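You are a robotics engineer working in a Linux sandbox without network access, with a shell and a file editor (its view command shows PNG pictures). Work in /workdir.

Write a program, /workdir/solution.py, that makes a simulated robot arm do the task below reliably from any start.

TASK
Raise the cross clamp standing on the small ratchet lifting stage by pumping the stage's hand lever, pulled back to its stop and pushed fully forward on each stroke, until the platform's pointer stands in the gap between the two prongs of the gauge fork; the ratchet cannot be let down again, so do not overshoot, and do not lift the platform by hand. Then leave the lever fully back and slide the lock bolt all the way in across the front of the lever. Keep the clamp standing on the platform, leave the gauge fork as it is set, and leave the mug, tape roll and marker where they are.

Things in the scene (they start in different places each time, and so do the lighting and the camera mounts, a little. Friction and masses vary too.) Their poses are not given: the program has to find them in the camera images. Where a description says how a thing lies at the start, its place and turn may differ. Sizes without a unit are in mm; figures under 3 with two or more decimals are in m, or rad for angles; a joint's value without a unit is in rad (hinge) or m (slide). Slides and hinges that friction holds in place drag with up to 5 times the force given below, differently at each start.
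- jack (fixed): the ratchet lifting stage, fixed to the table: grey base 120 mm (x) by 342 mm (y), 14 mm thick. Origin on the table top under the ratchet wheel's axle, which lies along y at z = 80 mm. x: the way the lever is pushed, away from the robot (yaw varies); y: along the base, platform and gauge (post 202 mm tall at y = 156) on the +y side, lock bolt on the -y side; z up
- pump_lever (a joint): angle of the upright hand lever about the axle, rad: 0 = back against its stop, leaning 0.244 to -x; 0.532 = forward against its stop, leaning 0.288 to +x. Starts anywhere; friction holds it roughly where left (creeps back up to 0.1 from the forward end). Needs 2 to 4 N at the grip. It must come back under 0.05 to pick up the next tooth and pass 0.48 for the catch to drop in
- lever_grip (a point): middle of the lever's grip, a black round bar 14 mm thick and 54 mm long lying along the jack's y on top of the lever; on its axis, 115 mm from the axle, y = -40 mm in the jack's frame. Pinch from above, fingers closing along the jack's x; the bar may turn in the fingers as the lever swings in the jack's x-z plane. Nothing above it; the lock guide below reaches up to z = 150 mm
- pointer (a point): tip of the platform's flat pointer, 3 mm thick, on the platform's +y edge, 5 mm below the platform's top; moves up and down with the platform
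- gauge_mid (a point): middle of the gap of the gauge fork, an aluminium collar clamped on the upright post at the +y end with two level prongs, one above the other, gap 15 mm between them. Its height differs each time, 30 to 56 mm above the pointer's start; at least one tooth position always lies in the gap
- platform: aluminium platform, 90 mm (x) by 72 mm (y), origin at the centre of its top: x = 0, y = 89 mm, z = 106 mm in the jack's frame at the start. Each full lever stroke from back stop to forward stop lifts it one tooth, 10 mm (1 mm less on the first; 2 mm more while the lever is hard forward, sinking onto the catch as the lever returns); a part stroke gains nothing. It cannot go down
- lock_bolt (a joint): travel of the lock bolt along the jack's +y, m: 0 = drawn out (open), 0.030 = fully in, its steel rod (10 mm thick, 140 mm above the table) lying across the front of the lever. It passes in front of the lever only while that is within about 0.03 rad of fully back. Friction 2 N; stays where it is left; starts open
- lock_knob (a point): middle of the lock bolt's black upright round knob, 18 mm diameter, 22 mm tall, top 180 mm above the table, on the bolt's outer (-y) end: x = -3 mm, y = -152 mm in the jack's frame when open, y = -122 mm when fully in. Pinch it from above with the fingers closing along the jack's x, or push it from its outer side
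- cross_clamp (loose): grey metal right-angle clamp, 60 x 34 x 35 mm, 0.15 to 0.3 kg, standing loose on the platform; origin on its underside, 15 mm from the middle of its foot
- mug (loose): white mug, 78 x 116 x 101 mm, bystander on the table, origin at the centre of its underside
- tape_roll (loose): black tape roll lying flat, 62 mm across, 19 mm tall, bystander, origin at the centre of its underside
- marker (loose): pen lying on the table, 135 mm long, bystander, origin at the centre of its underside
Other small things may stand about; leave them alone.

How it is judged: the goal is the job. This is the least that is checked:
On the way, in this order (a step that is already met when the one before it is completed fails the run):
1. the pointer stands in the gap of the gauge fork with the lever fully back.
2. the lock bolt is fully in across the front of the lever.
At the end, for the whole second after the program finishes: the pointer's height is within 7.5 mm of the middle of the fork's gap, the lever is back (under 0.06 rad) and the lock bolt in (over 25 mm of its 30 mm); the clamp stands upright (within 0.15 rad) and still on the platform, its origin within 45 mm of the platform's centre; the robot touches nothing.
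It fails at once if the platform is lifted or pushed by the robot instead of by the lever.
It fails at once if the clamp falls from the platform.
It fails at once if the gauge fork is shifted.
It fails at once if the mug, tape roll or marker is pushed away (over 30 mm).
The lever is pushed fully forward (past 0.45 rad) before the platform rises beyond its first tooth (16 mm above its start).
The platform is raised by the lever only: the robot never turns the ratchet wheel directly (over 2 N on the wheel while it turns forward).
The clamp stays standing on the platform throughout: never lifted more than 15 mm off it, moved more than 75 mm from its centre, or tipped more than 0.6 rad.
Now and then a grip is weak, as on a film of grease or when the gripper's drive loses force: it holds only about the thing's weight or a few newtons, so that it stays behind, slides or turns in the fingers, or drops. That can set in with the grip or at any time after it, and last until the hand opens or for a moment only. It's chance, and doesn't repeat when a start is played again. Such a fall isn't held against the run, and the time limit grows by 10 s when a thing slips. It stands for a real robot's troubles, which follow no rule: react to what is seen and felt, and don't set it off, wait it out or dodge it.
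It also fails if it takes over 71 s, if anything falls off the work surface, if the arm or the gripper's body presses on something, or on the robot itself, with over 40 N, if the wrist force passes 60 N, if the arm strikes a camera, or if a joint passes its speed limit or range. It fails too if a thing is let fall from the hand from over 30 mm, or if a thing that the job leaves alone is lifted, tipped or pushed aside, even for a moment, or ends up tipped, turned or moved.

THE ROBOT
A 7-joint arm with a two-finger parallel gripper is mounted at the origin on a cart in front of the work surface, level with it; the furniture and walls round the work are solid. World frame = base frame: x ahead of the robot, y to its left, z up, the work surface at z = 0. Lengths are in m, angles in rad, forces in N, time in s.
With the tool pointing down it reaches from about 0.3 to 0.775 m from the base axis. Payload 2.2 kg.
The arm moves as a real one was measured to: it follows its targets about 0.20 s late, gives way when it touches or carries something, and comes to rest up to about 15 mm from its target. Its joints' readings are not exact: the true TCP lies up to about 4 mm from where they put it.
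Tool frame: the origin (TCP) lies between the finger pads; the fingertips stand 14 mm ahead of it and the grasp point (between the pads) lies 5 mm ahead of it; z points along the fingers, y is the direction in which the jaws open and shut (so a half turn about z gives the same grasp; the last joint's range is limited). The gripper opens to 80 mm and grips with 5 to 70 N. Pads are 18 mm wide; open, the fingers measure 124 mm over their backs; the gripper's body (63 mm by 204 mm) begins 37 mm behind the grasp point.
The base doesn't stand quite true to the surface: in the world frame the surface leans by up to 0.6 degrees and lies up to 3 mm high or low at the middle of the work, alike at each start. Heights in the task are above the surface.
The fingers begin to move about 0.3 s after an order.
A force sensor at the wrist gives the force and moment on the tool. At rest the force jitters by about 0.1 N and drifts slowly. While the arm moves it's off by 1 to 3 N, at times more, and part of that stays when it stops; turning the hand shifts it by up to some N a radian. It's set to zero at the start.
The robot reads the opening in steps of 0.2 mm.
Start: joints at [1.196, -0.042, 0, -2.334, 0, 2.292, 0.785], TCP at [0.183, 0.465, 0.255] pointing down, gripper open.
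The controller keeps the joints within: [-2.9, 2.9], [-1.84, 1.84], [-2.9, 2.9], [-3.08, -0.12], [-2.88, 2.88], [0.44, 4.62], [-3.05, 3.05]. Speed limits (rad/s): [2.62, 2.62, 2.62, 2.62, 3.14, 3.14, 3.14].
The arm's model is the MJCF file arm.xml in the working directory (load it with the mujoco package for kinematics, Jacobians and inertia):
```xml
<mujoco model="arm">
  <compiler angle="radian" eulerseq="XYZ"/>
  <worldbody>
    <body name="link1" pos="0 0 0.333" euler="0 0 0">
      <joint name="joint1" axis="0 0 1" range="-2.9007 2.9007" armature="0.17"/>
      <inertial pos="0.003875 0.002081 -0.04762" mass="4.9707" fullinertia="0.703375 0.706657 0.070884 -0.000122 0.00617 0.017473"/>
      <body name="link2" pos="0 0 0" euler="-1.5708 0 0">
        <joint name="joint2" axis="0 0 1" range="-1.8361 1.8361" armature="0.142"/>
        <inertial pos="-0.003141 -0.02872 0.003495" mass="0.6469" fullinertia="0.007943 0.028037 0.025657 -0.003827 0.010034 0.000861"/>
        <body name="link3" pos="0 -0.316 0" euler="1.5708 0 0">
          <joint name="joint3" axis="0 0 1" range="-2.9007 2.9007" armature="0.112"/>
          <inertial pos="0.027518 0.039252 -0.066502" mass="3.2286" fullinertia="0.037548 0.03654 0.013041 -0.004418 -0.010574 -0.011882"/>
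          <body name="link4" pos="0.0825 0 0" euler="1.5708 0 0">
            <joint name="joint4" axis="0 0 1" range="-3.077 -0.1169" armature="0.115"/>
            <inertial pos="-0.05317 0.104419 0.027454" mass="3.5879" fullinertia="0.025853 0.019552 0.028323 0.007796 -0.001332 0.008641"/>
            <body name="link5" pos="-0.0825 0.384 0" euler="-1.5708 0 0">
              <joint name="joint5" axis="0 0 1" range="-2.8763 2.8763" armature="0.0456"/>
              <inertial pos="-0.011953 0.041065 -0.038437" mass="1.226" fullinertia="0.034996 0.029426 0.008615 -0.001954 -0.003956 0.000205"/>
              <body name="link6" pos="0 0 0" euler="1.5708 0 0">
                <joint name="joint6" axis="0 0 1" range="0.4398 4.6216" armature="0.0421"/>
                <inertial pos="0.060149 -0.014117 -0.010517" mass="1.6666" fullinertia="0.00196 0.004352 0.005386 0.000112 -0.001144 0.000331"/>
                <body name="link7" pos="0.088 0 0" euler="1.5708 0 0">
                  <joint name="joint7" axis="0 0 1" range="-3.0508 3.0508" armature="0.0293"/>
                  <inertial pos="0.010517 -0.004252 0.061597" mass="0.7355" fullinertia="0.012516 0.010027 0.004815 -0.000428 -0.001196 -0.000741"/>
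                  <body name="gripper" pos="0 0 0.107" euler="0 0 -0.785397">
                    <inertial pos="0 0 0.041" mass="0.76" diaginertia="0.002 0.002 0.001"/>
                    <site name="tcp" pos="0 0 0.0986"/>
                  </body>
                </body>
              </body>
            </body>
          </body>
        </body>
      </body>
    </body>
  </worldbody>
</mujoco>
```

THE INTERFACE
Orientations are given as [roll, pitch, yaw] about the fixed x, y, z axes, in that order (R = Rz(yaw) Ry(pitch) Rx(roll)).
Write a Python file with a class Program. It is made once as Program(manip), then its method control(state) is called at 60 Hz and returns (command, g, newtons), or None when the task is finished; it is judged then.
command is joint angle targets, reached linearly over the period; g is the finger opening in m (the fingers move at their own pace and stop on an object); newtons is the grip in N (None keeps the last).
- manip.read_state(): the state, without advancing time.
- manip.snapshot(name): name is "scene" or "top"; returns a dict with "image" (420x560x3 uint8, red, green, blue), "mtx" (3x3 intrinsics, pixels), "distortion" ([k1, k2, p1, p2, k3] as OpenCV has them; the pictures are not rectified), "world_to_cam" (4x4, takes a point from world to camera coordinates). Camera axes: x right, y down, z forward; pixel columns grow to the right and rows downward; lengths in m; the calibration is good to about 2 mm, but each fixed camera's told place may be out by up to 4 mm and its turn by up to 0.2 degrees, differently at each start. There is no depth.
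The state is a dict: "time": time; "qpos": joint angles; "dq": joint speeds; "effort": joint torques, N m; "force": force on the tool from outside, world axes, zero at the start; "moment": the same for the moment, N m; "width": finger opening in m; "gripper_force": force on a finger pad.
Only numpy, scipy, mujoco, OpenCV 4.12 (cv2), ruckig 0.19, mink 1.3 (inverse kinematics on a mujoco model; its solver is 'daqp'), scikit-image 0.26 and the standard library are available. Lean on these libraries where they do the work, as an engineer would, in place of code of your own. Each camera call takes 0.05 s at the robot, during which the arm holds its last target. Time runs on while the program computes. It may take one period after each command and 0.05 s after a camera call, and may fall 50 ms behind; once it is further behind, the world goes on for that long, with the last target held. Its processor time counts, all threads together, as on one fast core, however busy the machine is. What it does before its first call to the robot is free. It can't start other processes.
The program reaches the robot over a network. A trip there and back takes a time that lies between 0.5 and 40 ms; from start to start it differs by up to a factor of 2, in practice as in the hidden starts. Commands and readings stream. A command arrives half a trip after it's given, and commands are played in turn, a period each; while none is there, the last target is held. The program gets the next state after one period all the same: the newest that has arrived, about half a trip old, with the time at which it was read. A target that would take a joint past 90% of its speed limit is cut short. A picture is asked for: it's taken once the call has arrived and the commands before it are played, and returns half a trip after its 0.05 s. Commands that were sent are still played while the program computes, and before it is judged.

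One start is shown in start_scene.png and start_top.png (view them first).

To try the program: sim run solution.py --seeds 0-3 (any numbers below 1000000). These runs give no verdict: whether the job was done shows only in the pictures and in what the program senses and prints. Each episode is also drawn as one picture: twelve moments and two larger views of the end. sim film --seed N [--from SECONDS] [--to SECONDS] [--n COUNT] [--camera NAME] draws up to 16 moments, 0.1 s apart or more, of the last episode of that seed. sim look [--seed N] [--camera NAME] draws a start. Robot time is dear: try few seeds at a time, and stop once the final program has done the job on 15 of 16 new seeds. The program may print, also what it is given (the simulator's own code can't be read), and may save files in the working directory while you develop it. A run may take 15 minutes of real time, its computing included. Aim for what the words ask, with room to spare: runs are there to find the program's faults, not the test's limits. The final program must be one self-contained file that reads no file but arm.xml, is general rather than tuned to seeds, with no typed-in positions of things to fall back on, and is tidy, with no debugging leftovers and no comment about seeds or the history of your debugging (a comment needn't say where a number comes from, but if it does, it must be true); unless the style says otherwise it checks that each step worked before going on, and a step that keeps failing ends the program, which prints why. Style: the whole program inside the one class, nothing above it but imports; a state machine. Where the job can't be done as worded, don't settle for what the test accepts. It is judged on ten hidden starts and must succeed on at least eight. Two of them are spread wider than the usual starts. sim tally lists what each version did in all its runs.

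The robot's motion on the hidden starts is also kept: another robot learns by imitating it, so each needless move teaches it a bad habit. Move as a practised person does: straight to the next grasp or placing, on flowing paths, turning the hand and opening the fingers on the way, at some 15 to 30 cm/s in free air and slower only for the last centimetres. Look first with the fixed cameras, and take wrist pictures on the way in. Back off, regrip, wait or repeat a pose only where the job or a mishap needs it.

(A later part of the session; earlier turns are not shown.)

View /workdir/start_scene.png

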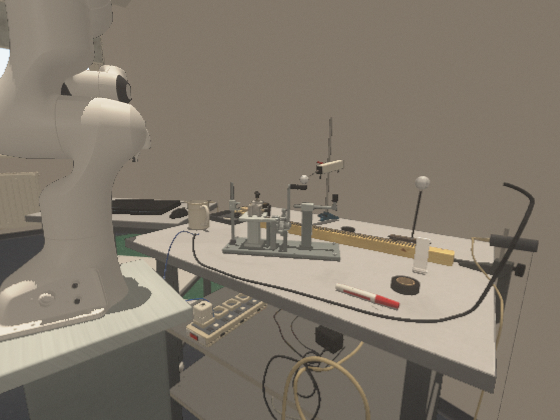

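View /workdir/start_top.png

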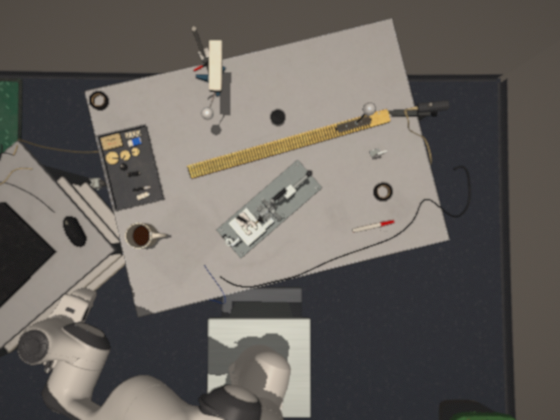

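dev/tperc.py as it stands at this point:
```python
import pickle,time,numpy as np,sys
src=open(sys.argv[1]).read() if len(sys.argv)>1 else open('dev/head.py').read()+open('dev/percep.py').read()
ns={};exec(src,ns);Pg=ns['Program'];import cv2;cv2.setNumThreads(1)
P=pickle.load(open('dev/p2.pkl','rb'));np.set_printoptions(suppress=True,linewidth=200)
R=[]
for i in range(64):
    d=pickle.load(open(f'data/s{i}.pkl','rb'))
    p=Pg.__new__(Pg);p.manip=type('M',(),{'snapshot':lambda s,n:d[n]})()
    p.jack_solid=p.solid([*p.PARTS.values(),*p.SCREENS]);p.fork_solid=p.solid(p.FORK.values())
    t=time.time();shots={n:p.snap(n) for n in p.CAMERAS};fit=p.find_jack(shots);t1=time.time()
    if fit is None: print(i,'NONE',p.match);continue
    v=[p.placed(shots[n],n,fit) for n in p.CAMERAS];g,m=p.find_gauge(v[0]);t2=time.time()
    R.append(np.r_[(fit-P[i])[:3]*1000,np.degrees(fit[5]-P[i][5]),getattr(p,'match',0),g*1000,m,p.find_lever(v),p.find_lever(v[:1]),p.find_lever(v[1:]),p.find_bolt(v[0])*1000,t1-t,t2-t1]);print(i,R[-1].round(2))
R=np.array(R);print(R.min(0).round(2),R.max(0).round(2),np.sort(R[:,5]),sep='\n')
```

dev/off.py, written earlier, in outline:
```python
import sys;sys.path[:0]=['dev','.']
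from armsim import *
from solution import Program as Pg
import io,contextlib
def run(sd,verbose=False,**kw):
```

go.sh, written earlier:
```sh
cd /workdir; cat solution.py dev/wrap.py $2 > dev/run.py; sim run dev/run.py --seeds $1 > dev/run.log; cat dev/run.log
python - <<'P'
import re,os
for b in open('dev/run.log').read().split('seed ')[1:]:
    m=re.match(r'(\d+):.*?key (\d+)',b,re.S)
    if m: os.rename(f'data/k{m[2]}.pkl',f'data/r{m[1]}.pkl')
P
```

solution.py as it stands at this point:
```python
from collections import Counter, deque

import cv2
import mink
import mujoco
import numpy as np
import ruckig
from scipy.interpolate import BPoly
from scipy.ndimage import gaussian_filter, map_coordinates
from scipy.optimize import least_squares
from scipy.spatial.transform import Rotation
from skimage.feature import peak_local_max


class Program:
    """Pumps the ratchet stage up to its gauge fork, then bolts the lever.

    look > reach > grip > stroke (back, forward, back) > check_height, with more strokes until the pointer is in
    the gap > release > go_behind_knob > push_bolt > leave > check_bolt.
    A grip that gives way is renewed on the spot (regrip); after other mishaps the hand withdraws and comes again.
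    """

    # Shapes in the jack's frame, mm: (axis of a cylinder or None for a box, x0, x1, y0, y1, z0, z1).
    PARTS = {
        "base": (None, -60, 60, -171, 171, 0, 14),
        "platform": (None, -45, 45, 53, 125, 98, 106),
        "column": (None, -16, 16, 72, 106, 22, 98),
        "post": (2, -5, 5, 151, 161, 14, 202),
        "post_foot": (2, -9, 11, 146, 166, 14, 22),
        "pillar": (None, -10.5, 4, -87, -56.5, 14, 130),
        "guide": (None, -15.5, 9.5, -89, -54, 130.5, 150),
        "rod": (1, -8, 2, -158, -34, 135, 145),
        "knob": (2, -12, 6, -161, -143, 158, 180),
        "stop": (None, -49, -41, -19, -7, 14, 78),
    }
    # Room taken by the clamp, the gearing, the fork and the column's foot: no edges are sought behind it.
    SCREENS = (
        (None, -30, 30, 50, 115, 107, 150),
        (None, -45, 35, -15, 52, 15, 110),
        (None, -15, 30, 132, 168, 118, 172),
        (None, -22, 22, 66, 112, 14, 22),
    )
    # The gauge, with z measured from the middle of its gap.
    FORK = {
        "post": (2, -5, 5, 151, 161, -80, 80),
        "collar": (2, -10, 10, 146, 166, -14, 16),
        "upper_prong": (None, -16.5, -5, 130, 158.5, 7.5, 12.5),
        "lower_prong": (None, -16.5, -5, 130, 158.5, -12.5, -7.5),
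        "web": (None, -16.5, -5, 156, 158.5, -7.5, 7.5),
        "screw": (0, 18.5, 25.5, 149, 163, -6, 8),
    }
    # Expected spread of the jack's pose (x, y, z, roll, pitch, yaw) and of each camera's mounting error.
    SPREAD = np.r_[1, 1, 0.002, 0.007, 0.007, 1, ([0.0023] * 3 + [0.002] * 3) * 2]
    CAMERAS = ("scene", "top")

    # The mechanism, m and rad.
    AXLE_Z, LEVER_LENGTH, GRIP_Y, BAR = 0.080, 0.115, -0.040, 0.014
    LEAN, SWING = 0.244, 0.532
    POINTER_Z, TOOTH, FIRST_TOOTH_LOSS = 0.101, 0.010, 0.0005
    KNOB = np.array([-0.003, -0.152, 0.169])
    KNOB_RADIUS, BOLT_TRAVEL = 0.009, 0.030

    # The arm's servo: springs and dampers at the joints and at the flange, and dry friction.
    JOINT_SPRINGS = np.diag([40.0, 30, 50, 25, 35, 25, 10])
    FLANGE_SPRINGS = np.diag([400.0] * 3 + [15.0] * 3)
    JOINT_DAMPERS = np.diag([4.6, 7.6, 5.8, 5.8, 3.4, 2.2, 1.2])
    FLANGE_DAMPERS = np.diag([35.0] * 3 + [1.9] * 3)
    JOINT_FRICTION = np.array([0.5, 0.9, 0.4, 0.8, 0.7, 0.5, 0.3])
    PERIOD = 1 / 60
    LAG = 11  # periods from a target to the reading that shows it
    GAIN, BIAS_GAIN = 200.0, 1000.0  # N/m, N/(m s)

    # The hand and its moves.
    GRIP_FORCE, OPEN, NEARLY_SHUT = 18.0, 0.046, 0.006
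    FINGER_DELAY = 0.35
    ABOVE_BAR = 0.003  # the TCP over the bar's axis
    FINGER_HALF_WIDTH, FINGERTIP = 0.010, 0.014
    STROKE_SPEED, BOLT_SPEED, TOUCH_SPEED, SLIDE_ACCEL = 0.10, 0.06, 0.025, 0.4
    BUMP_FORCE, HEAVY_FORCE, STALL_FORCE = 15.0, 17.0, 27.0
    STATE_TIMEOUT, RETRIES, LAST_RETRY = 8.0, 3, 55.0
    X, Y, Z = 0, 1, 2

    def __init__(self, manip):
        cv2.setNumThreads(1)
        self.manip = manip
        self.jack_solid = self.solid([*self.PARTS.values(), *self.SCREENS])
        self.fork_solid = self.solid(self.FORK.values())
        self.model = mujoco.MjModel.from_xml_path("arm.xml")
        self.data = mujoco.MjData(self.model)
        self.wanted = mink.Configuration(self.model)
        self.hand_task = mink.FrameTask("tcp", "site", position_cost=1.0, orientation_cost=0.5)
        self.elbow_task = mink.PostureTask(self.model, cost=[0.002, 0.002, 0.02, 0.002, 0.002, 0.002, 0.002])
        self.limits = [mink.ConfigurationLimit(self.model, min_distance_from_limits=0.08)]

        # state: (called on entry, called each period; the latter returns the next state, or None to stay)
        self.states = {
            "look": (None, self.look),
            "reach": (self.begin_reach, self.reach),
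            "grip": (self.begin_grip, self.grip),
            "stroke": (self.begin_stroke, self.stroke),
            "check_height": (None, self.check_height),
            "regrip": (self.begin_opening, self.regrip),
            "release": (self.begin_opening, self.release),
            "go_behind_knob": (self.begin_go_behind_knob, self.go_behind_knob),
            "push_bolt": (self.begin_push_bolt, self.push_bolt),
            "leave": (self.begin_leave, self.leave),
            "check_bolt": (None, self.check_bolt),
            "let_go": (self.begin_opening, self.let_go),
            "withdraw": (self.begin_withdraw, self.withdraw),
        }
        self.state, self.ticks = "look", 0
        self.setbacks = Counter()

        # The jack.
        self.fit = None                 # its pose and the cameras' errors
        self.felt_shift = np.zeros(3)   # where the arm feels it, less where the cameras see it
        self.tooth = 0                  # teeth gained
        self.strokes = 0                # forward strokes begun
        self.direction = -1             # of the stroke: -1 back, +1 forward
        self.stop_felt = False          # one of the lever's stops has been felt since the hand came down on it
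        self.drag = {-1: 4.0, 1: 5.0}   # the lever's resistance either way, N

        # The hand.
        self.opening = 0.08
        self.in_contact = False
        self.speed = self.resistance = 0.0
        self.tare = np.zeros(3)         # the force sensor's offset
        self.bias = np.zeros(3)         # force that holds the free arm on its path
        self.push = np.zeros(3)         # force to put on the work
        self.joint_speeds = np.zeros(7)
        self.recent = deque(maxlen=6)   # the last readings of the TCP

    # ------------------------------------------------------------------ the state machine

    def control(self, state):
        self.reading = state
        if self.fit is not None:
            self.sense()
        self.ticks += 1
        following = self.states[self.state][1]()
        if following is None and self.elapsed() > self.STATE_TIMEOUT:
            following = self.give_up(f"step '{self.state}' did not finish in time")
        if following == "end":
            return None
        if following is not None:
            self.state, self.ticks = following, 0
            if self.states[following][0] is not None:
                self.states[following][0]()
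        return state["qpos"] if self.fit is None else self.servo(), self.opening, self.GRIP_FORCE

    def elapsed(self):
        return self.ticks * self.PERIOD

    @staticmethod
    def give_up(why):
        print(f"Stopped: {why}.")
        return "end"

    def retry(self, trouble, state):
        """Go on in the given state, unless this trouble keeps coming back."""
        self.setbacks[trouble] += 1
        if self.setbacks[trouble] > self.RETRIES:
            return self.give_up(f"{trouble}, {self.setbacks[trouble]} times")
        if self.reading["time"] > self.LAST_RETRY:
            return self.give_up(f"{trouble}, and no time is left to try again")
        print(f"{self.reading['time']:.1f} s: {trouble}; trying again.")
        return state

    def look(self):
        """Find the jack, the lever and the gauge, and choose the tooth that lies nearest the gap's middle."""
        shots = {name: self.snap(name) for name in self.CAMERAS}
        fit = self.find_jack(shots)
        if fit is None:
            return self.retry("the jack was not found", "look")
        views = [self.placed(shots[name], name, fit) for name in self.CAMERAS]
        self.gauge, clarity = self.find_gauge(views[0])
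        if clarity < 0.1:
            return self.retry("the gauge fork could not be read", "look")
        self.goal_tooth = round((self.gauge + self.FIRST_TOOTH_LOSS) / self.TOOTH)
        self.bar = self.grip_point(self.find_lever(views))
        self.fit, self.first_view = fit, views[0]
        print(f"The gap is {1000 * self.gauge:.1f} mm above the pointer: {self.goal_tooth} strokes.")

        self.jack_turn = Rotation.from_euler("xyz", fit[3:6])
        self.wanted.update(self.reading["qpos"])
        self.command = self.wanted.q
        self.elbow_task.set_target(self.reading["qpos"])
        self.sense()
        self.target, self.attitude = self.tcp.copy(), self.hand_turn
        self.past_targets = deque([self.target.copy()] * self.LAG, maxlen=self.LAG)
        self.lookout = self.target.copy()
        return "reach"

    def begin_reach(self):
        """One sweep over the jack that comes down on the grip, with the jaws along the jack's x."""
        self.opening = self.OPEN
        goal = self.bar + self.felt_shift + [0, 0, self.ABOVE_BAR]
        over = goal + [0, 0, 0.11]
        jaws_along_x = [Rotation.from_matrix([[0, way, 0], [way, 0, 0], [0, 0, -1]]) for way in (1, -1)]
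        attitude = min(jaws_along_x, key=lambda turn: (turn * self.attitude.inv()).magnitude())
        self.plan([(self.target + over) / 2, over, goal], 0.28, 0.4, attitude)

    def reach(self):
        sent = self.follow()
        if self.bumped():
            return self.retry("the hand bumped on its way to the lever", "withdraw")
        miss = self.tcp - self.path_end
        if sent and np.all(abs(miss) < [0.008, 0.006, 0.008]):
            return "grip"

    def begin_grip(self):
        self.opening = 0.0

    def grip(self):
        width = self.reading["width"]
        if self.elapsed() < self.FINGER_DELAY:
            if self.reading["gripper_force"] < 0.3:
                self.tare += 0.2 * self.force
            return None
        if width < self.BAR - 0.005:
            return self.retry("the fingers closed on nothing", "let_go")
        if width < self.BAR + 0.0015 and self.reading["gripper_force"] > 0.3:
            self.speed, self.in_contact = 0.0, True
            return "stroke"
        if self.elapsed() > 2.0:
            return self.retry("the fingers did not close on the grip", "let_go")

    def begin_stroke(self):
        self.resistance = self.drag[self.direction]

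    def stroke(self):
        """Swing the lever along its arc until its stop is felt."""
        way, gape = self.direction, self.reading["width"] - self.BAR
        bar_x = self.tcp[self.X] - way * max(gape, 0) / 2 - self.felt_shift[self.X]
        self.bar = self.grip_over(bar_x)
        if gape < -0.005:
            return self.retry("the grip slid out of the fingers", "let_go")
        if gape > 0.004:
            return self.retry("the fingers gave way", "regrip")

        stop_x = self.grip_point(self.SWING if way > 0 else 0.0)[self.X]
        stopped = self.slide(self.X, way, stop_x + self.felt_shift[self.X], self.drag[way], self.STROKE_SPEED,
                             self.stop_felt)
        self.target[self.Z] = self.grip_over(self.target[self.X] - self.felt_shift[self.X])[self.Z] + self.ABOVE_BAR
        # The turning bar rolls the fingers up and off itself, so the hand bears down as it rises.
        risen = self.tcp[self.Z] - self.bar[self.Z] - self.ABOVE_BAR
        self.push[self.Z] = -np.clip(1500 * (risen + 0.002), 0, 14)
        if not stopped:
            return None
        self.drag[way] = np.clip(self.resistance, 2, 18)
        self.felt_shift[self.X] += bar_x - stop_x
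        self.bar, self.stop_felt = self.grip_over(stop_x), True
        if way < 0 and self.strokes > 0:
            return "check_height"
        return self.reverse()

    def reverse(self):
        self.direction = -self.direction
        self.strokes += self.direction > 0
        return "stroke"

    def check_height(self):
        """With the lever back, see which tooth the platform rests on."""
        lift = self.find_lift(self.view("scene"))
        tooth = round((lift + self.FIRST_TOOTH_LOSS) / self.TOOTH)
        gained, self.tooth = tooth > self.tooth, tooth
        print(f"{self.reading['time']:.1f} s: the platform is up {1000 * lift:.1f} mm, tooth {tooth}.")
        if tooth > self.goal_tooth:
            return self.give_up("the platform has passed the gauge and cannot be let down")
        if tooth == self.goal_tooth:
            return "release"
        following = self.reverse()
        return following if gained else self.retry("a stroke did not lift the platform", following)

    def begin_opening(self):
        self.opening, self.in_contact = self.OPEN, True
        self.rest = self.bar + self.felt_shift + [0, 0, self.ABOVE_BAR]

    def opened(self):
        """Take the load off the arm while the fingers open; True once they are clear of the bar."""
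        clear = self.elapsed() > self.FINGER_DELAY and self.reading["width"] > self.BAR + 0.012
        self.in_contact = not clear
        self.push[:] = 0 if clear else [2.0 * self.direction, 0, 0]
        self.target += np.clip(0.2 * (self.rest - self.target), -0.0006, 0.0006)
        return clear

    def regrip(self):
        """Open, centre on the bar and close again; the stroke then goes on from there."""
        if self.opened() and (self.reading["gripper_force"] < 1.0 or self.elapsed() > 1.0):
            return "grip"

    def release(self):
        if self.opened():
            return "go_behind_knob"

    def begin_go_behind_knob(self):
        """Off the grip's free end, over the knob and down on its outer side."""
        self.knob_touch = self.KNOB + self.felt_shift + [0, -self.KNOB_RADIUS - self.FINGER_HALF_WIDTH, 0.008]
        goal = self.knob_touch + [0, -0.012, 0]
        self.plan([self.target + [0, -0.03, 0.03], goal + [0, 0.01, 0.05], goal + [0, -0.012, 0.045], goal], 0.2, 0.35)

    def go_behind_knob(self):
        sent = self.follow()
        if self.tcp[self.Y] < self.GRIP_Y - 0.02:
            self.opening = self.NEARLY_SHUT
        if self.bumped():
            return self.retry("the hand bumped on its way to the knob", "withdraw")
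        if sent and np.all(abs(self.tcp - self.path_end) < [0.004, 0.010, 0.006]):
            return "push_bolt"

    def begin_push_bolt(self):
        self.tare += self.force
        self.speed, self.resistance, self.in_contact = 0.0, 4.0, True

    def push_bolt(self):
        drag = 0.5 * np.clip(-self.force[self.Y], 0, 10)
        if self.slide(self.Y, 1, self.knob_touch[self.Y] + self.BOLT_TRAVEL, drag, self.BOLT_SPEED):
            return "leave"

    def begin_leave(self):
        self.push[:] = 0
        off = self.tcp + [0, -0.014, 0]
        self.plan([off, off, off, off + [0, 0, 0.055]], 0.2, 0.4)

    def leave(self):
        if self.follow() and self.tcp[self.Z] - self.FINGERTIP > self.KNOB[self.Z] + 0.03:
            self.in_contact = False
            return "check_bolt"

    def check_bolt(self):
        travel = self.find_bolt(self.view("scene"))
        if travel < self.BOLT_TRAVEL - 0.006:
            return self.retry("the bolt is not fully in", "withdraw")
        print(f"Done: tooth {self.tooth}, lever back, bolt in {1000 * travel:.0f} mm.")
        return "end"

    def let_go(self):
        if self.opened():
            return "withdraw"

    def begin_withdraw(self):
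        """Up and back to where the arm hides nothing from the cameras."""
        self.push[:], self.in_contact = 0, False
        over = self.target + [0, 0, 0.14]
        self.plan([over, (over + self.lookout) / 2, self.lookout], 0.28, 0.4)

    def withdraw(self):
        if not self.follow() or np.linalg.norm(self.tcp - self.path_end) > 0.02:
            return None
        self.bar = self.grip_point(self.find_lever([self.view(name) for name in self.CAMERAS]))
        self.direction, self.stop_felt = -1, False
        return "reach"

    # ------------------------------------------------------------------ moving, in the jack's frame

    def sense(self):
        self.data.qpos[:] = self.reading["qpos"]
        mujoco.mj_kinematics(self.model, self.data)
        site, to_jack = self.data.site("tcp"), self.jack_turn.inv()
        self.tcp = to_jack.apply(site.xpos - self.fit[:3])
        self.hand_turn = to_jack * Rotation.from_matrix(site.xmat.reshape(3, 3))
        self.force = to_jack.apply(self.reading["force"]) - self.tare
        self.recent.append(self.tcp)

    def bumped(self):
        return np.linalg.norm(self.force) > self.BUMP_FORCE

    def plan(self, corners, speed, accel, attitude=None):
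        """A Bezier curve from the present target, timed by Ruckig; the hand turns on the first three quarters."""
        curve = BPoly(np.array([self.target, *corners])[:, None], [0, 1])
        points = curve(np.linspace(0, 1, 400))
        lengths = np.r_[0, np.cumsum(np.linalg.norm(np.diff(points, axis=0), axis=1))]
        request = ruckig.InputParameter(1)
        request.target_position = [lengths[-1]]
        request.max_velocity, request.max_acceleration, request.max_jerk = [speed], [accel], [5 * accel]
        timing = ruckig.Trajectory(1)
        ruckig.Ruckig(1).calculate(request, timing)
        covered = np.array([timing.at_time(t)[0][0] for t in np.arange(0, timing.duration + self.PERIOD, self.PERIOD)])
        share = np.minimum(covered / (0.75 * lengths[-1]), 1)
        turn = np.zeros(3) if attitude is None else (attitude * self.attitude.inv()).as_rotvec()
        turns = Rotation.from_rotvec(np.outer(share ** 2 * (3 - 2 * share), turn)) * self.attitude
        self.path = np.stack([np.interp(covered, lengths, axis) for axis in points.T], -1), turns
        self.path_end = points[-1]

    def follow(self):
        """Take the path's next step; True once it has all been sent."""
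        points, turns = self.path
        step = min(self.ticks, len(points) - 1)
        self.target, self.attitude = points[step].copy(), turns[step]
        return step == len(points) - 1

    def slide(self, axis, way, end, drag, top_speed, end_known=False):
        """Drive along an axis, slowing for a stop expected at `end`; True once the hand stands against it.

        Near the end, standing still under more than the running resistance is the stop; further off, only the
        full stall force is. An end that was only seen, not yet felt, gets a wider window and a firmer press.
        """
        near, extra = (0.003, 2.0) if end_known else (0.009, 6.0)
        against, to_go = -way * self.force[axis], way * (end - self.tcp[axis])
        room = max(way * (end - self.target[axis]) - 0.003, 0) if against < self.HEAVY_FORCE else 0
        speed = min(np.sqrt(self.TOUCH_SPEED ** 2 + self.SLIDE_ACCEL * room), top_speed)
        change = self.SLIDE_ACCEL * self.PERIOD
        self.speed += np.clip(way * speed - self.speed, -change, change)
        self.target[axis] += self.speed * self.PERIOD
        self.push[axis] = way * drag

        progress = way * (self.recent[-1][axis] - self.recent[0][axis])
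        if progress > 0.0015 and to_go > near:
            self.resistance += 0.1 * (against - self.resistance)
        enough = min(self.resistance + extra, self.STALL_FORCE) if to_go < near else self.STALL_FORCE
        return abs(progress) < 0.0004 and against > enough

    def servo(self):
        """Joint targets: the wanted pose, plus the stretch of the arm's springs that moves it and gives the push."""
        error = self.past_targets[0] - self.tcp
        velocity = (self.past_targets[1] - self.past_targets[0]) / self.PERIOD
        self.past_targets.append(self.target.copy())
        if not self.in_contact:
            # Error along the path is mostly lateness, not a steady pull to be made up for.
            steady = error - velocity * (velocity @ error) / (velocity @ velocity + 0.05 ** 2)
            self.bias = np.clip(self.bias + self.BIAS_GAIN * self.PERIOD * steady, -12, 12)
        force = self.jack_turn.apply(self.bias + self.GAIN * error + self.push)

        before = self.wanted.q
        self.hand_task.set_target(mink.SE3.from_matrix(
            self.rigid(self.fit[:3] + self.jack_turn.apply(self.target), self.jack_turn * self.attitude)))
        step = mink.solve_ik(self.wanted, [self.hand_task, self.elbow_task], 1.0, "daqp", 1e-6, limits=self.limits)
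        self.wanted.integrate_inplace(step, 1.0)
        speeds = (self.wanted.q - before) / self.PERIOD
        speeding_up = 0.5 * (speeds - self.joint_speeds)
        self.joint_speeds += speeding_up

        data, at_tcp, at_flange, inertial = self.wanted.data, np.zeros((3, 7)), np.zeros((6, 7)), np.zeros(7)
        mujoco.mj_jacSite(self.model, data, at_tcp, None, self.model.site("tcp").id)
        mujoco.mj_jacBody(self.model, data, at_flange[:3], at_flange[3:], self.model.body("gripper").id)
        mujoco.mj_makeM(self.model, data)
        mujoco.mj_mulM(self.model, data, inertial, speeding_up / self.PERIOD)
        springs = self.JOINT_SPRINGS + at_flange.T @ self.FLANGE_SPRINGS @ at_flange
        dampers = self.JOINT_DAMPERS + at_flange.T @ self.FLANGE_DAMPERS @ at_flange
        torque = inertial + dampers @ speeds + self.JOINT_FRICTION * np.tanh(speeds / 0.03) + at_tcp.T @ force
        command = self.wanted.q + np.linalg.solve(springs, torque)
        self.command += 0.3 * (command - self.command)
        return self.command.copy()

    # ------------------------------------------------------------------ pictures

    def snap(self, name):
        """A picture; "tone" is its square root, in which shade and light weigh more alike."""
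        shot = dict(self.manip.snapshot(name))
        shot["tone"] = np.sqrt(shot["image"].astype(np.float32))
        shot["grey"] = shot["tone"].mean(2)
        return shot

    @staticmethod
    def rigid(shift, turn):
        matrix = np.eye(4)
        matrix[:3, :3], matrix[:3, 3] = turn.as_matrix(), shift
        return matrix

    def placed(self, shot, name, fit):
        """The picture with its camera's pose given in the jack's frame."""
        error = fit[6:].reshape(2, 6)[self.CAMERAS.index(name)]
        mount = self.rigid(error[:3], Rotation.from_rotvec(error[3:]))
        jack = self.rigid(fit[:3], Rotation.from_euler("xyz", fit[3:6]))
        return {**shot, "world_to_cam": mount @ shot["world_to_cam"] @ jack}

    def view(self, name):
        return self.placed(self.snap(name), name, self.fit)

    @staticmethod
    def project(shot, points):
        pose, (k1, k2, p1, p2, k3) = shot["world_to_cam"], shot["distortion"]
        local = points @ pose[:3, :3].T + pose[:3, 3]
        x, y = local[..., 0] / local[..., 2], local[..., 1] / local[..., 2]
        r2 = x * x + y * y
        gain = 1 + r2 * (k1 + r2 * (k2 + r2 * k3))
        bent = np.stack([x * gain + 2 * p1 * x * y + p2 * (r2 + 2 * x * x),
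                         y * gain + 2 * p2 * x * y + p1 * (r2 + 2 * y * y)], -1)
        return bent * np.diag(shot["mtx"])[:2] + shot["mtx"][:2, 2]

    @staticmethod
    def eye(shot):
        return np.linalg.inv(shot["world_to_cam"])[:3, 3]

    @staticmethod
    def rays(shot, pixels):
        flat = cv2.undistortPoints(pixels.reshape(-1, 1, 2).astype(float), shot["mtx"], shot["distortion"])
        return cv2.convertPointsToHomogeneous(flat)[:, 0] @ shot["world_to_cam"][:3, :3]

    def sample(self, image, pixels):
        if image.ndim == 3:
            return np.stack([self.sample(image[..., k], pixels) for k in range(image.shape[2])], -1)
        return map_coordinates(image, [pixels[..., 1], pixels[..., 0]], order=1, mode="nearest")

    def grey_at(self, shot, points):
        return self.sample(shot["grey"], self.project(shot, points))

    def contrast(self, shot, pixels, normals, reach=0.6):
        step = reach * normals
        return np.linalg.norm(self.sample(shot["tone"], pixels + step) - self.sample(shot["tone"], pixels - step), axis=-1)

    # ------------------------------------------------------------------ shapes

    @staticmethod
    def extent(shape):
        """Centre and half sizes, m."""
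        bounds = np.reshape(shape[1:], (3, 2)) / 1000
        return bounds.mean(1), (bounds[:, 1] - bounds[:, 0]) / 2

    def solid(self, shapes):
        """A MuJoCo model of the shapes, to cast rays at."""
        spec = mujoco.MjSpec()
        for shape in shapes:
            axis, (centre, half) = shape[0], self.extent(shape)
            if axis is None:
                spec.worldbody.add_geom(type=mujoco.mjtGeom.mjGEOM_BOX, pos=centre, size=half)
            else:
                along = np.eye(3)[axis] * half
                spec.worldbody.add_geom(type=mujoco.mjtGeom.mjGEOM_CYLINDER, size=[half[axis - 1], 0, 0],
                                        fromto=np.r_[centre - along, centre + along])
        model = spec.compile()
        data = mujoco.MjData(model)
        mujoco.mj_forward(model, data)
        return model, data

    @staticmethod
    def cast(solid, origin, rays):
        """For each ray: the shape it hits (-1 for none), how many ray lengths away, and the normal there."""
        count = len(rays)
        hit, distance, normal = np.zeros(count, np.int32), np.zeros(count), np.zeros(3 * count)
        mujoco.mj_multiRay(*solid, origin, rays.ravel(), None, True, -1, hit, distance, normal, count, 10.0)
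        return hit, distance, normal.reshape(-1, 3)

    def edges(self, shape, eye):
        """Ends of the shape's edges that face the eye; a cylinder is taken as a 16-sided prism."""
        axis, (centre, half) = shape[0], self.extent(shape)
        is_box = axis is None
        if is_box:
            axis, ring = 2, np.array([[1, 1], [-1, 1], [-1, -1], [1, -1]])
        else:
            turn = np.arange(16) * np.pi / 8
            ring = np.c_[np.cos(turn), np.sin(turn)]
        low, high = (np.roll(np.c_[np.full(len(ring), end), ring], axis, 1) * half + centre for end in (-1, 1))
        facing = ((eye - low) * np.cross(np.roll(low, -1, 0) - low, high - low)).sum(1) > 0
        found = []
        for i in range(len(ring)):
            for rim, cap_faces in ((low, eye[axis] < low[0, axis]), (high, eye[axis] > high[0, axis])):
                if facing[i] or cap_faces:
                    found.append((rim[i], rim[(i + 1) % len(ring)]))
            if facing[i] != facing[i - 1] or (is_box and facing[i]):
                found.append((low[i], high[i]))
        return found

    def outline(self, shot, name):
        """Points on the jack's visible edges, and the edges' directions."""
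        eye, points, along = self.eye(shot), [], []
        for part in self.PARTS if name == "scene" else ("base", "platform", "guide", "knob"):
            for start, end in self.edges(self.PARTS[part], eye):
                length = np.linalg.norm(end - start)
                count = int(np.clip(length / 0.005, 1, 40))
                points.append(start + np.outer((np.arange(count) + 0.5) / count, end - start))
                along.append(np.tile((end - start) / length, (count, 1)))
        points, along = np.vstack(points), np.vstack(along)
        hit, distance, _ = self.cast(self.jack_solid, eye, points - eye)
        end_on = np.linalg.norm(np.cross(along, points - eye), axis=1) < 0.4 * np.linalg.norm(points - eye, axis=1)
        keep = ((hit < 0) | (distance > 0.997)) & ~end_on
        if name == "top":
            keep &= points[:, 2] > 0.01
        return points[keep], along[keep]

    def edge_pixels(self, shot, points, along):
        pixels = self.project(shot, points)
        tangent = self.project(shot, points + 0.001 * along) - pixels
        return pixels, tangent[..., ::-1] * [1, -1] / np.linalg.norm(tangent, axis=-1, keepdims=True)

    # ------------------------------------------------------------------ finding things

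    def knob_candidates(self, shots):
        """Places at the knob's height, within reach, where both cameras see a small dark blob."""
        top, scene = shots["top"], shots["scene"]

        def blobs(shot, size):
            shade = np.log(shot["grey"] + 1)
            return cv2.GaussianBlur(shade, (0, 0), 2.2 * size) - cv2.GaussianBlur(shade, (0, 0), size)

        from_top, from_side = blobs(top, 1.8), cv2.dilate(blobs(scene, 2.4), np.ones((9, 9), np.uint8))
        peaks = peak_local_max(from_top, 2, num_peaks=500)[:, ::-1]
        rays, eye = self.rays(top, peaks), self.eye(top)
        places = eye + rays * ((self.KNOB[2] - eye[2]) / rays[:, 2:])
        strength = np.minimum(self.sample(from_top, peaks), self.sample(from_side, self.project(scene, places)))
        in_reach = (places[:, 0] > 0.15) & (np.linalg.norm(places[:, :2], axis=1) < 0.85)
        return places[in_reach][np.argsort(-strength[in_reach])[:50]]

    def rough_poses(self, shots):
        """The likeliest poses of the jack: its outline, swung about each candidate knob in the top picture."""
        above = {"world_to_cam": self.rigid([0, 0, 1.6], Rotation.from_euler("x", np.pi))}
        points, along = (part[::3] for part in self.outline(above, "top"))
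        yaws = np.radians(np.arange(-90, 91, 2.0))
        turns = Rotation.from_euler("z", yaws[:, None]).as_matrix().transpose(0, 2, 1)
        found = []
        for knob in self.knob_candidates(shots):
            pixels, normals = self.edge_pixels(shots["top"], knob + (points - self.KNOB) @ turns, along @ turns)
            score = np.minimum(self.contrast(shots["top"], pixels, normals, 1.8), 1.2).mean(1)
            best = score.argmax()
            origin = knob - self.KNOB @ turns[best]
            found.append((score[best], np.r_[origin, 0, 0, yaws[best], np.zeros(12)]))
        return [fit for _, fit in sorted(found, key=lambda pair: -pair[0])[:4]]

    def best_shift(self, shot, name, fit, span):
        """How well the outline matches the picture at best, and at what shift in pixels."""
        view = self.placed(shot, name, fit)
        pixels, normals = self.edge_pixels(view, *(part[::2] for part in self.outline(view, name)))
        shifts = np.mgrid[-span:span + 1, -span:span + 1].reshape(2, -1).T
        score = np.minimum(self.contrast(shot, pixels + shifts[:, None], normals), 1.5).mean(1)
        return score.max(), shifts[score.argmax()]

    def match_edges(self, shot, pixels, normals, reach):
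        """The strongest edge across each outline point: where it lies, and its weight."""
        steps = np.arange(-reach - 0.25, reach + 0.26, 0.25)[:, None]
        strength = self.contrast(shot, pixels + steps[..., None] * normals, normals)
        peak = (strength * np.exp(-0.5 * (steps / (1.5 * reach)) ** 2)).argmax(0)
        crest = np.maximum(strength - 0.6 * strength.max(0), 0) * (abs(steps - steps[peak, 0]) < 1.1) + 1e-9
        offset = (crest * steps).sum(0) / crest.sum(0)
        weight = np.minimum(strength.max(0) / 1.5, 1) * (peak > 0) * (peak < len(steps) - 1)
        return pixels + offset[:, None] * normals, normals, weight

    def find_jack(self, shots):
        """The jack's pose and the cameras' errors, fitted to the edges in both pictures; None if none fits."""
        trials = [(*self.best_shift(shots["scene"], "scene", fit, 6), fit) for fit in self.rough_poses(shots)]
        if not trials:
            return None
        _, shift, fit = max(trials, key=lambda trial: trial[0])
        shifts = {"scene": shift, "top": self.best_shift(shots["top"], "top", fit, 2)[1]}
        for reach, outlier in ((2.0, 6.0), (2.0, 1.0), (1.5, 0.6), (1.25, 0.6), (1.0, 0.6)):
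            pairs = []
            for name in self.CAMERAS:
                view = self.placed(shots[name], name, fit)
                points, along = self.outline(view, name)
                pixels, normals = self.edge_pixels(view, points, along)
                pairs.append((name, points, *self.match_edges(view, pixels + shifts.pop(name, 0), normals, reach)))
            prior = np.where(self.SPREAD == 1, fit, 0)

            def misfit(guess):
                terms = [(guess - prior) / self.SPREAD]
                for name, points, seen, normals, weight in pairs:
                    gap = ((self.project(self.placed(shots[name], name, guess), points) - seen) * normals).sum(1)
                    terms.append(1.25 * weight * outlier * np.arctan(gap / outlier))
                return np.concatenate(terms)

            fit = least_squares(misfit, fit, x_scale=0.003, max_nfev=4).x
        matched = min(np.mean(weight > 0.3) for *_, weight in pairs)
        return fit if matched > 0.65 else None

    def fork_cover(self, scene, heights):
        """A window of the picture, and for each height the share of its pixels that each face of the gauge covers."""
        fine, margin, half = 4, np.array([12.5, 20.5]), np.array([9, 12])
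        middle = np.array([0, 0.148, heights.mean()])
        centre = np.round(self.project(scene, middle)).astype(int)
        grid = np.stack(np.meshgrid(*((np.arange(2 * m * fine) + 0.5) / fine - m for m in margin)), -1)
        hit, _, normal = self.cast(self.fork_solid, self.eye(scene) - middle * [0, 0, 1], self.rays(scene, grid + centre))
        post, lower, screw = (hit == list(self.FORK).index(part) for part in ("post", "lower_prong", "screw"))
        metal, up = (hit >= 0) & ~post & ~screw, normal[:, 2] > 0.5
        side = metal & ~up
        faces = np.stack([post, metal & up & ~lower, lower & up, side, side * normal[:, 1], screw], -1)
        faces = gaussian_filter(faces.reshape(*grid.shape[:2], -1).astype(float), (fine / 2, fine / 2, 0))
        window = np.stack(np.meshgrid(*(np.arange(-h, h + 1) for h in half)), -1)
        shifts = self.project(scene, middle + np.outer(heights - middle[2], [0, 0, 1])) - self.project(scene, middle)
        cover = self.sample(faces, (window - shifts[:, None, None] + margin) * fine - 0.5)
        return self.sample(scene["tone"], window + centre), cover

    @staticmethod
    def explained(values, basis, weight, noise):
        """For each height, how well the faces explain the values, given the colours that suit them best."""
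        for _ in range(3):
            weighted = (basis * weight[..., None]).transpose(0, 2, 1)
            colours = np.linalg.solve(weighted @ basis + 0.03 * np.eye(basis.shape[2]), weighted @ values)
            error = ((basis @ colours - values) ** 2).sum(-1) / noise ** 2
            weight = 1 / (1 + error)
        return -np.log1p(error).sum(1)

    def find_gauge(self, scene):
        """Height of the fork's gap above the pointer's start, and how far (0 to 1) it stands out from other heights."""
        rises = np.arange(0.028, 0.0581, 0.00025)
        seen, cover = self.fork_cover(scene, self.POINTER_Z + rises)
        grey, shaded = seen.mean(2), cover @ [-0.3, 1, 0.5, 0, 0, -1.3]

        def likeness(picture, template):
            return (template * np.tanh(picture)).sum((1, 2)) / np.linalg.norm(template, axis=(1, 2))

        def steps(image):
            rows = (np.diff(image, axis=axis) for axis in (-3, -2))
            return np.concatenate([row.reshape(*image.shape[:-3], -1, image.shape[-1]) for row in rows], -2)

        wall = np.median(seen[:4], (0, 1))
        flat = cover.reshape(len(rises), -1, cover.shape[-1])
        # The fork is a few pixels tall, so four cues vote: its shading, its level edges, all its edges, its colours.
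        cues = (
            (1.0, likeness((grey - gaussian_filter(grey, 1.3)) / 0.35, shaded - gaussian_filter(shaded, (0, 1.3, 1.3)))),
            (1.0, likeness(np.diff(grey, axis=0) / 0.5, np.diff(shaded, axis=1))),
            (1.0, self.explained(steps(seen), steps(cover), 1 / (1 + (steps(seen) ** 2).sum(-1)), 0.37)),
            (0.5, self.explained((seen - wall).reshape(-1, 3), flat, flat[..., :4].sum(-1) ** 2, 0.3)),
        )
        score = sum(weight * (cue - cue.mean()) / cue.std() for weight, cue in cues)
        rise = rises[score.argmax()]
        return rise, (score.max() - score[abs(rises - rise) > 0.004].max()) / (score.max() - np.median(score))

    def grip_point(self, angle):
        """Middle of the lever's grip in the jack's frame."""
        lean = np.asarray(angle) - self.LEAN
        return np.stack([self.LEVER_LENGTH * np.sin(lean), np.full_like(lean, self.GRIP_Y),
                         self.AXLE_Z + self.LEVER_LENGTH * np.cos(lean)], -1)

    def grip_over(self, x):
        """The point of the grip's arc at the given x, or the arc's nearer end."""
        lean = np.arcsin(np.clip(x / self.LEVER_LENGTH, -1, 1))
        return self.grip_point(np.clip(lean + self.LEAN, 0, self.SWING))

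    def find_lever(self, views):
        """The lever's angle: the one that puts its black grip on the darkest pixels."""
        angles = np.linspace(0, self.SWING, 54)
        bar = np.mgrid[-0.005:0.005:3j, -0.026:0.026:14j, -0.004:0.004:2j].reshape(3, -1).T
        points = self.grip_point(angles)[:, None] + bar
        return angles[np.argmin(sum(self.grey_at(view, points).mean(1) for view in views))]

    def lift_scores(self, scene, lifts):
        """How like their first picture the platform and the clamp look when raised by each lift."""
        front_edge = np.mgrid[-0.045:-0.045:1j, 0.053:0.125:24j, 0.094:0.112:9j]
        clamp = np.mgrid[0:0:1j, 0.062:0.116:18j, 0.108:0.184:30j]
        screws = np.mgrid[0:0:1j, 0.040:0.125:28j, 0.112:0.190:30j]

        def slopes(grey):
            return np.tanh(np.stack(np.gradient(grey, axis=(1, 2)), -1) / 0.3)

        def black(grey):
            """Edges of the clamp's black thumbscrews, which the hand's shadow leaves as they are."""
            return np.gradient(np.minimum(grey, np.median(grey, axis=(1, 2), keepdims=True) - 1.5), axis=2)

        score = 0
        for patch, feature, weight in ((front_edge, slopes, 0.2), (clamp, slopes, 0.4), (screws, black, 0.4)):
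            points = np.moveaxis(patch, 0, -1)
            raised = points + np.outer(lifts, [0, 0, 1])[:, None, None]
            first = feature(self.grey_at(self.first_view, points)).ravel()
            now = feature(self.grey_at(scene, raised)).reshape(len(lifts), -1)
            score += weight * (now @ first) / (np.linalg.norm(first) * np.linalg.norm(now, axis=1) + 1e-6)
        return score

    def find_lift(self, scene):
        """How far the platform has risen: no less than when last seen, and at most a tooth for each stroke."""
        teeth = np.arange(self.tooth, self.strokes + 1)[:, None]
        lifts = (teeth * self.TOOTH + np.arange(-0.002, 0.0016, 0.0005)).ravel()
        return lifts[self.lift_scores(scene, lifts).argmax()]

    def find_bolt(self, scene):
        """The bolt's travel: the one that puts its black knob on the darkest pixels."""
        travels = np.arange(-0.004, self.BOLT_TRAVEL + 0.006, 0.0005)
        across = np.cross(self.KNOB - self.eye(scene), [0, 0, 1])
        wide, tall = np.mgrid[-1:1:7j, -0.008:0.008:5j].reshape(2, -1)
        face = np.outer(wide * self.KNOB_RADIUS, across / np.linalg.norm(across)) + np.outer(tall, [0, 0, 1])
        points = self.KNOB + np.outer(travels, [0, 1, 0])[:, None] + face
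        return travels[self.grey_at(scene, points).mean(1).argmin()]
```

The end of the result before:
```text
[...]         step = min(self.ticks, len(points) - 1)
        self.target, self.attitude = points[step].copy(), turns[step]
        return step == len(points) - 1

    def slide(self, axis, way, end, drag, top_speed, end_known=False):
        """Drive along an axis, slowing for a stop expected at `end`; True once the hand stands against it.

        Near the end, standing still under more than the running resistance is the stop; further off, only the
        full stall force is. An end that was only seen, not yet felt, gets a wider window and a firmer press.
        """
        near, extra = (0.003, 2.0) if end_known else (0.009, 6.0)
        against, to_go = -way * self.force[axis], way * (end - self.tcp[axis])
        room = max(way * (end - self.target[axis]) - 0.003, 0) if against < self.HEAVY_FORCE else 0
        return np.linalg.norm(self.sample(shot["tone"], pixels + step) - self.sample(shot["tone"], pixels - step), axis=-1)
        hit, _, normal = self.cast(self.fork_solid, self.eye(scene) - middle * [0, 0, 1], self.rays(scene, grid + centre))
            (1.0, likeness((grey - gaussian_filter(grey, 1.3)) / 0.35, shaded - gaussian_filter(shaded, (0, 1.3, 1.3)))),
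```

```bash
cd /workdir; export OMP_NUM_THREADS=1 OPENBLAS_NUM_THREADS=1
python - <<'E'
s=open('solution.py').read()
def rep(a,b):
    global s
    assert s.count(a)==1,a
    s=s.replace(a,b)
rep('''        speeds = (self.wanted.q - before) / self.PERIOD
        speeding_up = 0.5 * (speeds - self.joint_speeds)
        self.joint_speeds += speeding_up
''','''        speeding_up = np.clip(0.6 * ((self.wanted.q - before) / self.PERIOD - self.joint_speeds), -0.04, 0.04)
        speeds = self.joint_speeds = self.joint_speeds + speeding_up
''')
rep('''        off = self.tcp + [0, -0.014, 0]
        self.plan([off, off, off, off + [0, 0, 0.055]], 0.2, 0.4)''','''        off = self.tcp + [0, -0.018, 0]
        self.plan([off, off + [0, 0, 0.005], off + [0, 0, 0.055]], 0.2, 0.4)''')
rep('''        gained, self.tooth = tooth > self.tooth, tooth
''','''        gained, self.tooth, self.speed = tooth > self.tooth, tooth, 0.0
''')
rep('''        step = reach * normals
        return np.linalg.norm(self.sample(shot["tone"], pixels + step) - self.sample(shot["tone"], pixels - step), axis=-1)''','''        ahead, behind = (self.sample(shot["tone"], pixels + side * reach * normals) for side in (1, -1))
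        return np.linalg.norm(ahead - behind, axis=-1)''')
rep('''        hit, _, normal = self.cast(self.fork_solid, self.eye(scene) - middle * [0, 0, 1], self.rays(scene, grid + centre))''','''        eye = self.eye(scene) - [0, 0, middle[2]]
        hit, _, normal = self.cast(self.fork_solid, eye, self.rays(scene, grid + centre))''')
rep('''            (1.0, likeness((grey - gaussian_filter(grey, 1.3)) / 0.35, shaded - gaussian_filter(shaded, (0, 1.3, 1.3)))),''','''            (1.0, likeness(detail(grey) / 0.35, detail(shaded))),''')
rep('''        def steps(image):''','''        def detail(image):
            return image - gaussian_filter(image, 1.3, axes=(-2, -1))

        def steps(image):''')
rep('''        self.gauge, clarity = self.find_gauge''','''        gauge, clarity = self.find_gauge''');s=s.replace("self.gauge","gauge")
rep('''    def begin_leave(self):
''','''    def begin_leave(self):
        """Off the knob and up, clear of it."""
''')
rep('''    def push_bolt(self):
''','''    def push_bolt(self):
        """Push the knob with the side of the fingers until the bolt's stop is felt."""
''')
open('solution.py','w').write(s)
E
sed -i 's/^if __name__.*/if __name__=="__main__":\n  R=np.array([run(sd) for sd in range(6)]);print(R.mean(0),R.max(0));sys.exit()/' dev/off.py; python dev/off.py
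cat > dev/fault.py <<'E'

_Logged = Program
class Program(_Logged):
    """faults: first grasp misses (too high); lever left well off its stop"""
    def __init__(s,m):
        super().__init__(m);s.f1=0;s.f3=0
    def begin_reach(s):
        if not s.f1:s.f1=1;s.bar=s.bar+[0,0,.03]
        super().begin_reach()
    def opened(s):
        if s.state=='release' and s.f3<80:
            s.f3+=1;s.opening=0 if s.f3<80 else s.OPEN;s.target[0]+=.0007*(s.target[0]<.0);s.push[:]=[4,0,0];s.rest[0]=s.tcp[0];s.ticks=0;return False
        return super().opened()
E
bash dev/go.sh 15 dev/fault.py; python dev/plot.py 0 99 data/r15.pkl; python dev/tperc.py solution.py | tail -3
```

View /workdir/pics/z.png

```text
[ 3.4  0.8  1.1  0.6 -0.5  1.7 12.3  1.1  2.5 19.3] [ 3.8  1.3  2.3  1.2  0.2  1.7 13.4  2.7 10.2 34.3]
seed 15: ran (44.49 s, 0.3 s of it while the program computed)
  peaks (forces smoothed over 0.04 s; joint_speed as a share of its limit): {'wrist_N': 28.67, 'joint_speed': 0.41}
  printed:
    The gap is 31.0 mm above the pointer: 3 strokes.
    4.6 s: the fingers closed on nothing; trying again.
    16.9 s: the platform is up 9.5 mm, tooth 1.
    19.6 s: the platform is up 20.0 mm, tooth 2.
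    22.4 s: the platform is up 29.5 mm, tooth 3.
    28.9 s: the bolt is not fully in; trying again.
    38.3 s: the platform is up 29.5 mm, tooth 3.
    Done: tooth 3, lever back, bolt in 28 mm.
    key 40283031 drag {-1: np.float64(3.555277083370461), 1: np.float64(4.559290064209706)} shift -0.0044
seed 15 drawn, picture: /workdir/pics/film_78_15.png
1 run
[282.64   0.84   2.04   0.23   0.    55.75   0.94   0.44   0.53   0.44   4.5    0.33   0.05]
[29.75 31.   31.5  31.5  31.75 31.75 32.   33.5  33.5  33.5  33.75 34.5  34.75 35.75 36.25 37.25 37.5  37.75 38.5  38.5  38.75 39.25 39.25 40.   41.25 41.75 41.75 42.5  42.5  43.   43.25 43.25 43.75
 45.   45.25 45.75 46.25 46.25 46.75 47.5  47.75 47.75 48.75 49.25 49.75 50.5  50.75 50.75 51.25 51.75 51.75 51.75 53.   53.   53.   53.5  53.75 54.75 54.75 55.   55.   55.5  55.5  55.75]
```

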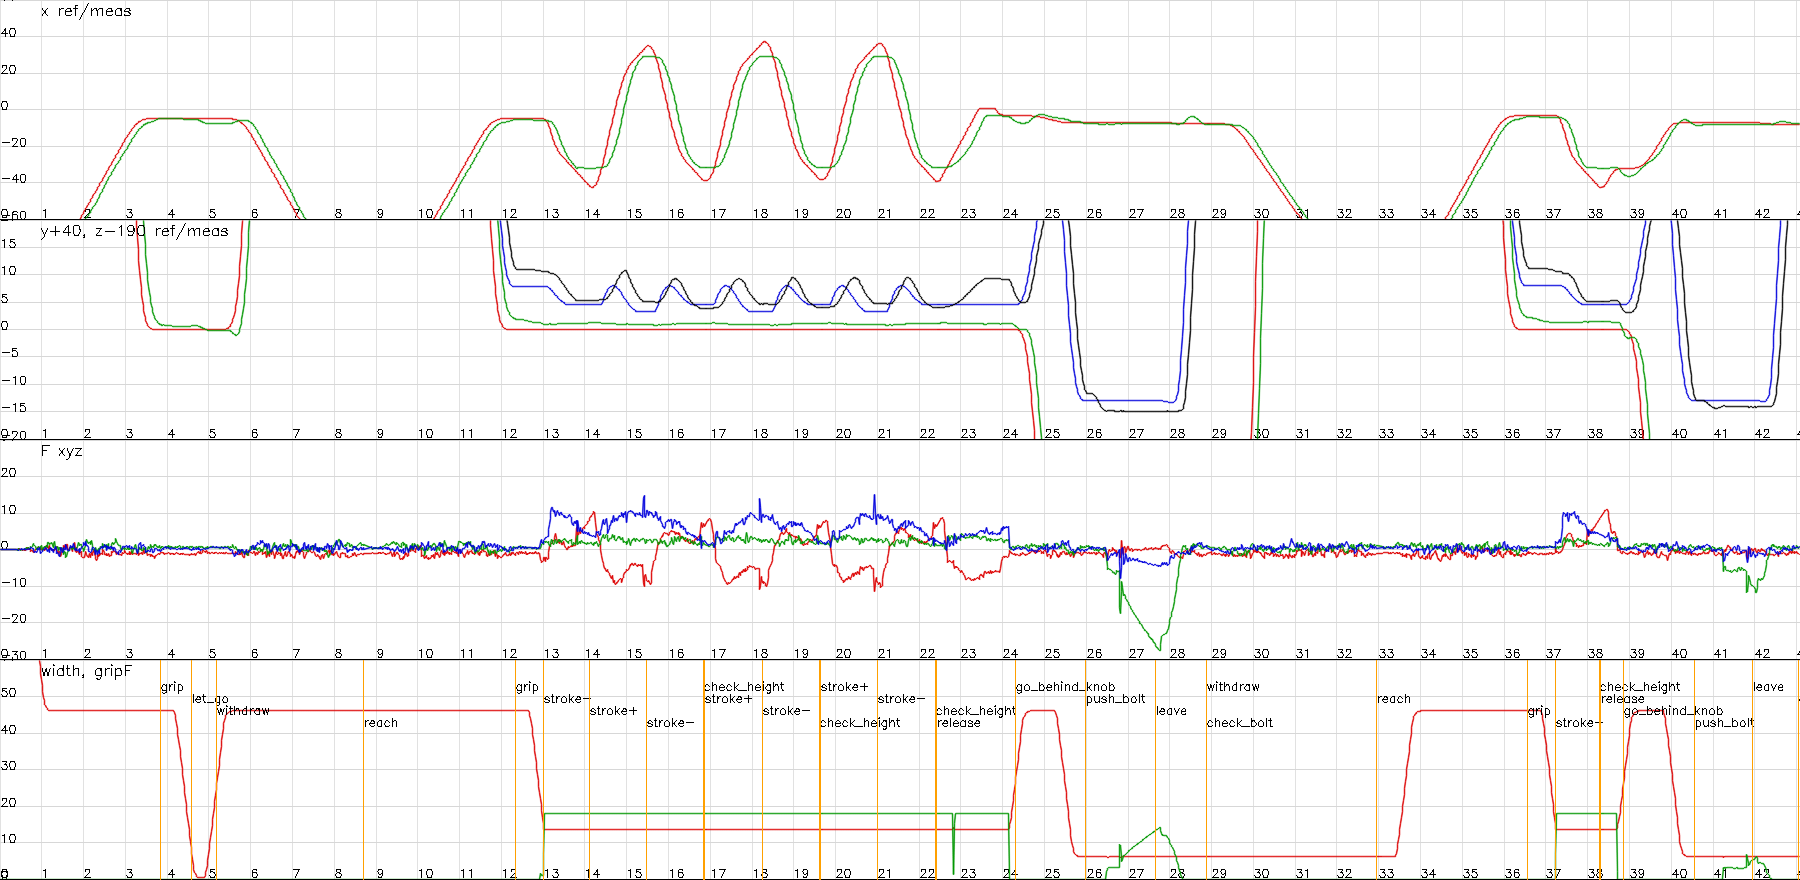

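```bash
cd /workdir; export OMP_NUM_THREADS=1 OPENBLAS_NUM_THREADS=1
python - <<'E'
import sys;sys.path.insert(0,'dev')
from off import *
R=[run(sd) for sd in range(14)];print(np.array(R))
import io,contextlib
b=io.StringIO()
with contextlib.redirect_stdout(b): run(int(np.argmax(np.array(R)[:,8])),True)
print('\n'.join(b.getvalue().split('\n')[-16:]))
E
```

```text
[[ 3.3  1.1  1.1  0.5 -0.5  1.7 12.1  0.9  0.8 14.5]
 [ 3.1  1.1  0.4  0.4  0.2  1.7 12.5  0.6  0.3 12.8]
 [ 3.7  0.5  1.   0.2  0.1  1.7 11.6  1.3  1.8 21.4]
 [ 3.6  0.5  0.2  0.5 -0.5  1.7 12.   0.4  1.  19.6]
 [ 3.2  1.3  1.5  1.1 -1.1  1.7 12.5  0.6  1.  13.3]
 [ 3.8  0.5  2.3  1.2 -1.4  1.7 13.4  2.7 10.2 34.3]
 [ 3.2  0.6  0.4  0.4 -0.5  1.7 12.3  2.1  2.  14.7]
 [ 3.2  0.1  0.3  0.8 -0.8  1.7 12.4  1.3  0.9 15.5]
 [ 3.1  0.6  1.6  2.3 -2.5  1.7 11.6  1.1  1.8 18.1]
 [ 3.2  0.7  2.   2.1 -2.4  1.7 12.5  1.9  2.8 21.7]
 [ 3.1  0.5  1.7  1.1 -1.1  1.7 12.   1.5  1.6 19.2]
 [ 3.6  0.3  0.3  0.9  0.6  1.7 11.7  1.2  0.3 20.9]
 [ 3.6  0.6  1.   1.  -1.   1.7 12.5  2.5  7.1 30.3]
 [ 3.5  0.   0.6  1.2 -1.2  1.7 13.1  2.   5.8 24.9]]
go_behind_knob [   1.7 -101.4  219.7] [  2.4 -65.5 213.9] [-0.1  2.9  1.9]
go_behind_knob [   0.6 -121.3  221.4] [  1.2 -82.3 218.9] [-0.   2.9  1.7]
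go_behind_knob [  -0.5 -141.2  221.3] [  -0.1 -101.6  222.1] [0.2 2.8 1.5]
go_behind_knob [  -1.6 -160.6  218.7] [  -1.  -121.7  222.8] [0.3 2.8 1.3]
go_behind_knob [  -2.5 -176.8  211.9] [  -1.5 -141.5  221.5] [0.5 2.7 1.2]
go_behind_knob [  -2.9 -184.8  200.2] [  -1.8 -160.7  217.8] [0.5 2.7 1.3]
go_behind_knob [  -3.  -185.4  189.4] [  -2.  -177.1  210.9] [0.5 2.6 1.4]
go_behind_knob [  -3.  -184.2  182. ] [  -0.6 -188.9  204.9] [0.3 2.8 1.3]
go_behind_knob [  -3.  -183.3  178.2] [   1.6 -194.2  201.3] [-0.   3.5  1.1]
go_behind_knob [  -3.  -183.   177.1] [   1.  -191.9  191.6] [-0.5  4.2  0.6]
push_bolt [  -3.  -182.9  177. ] [  -1.7 -185.8  179.3] [-0.6  4.5  0.4]
push_bolt [  -3.  -179.9  177. ] [  -4.7 -179.6  169.2] [-0.6  4.5  0.4]
push_bolt [  -3. -174.  177.] [  -5.6 -177.5  166.8] [-0.6  4.5  0.4]
push_bolt [  -3. -168.  177.] [  -5.4 -175.4  170.2] [-0.6  4.5  0.4]
push_bolt [  -3. -162.  177.] [  -4.8 -170.5  175.8] [-0.6  4.5  0.4]
```

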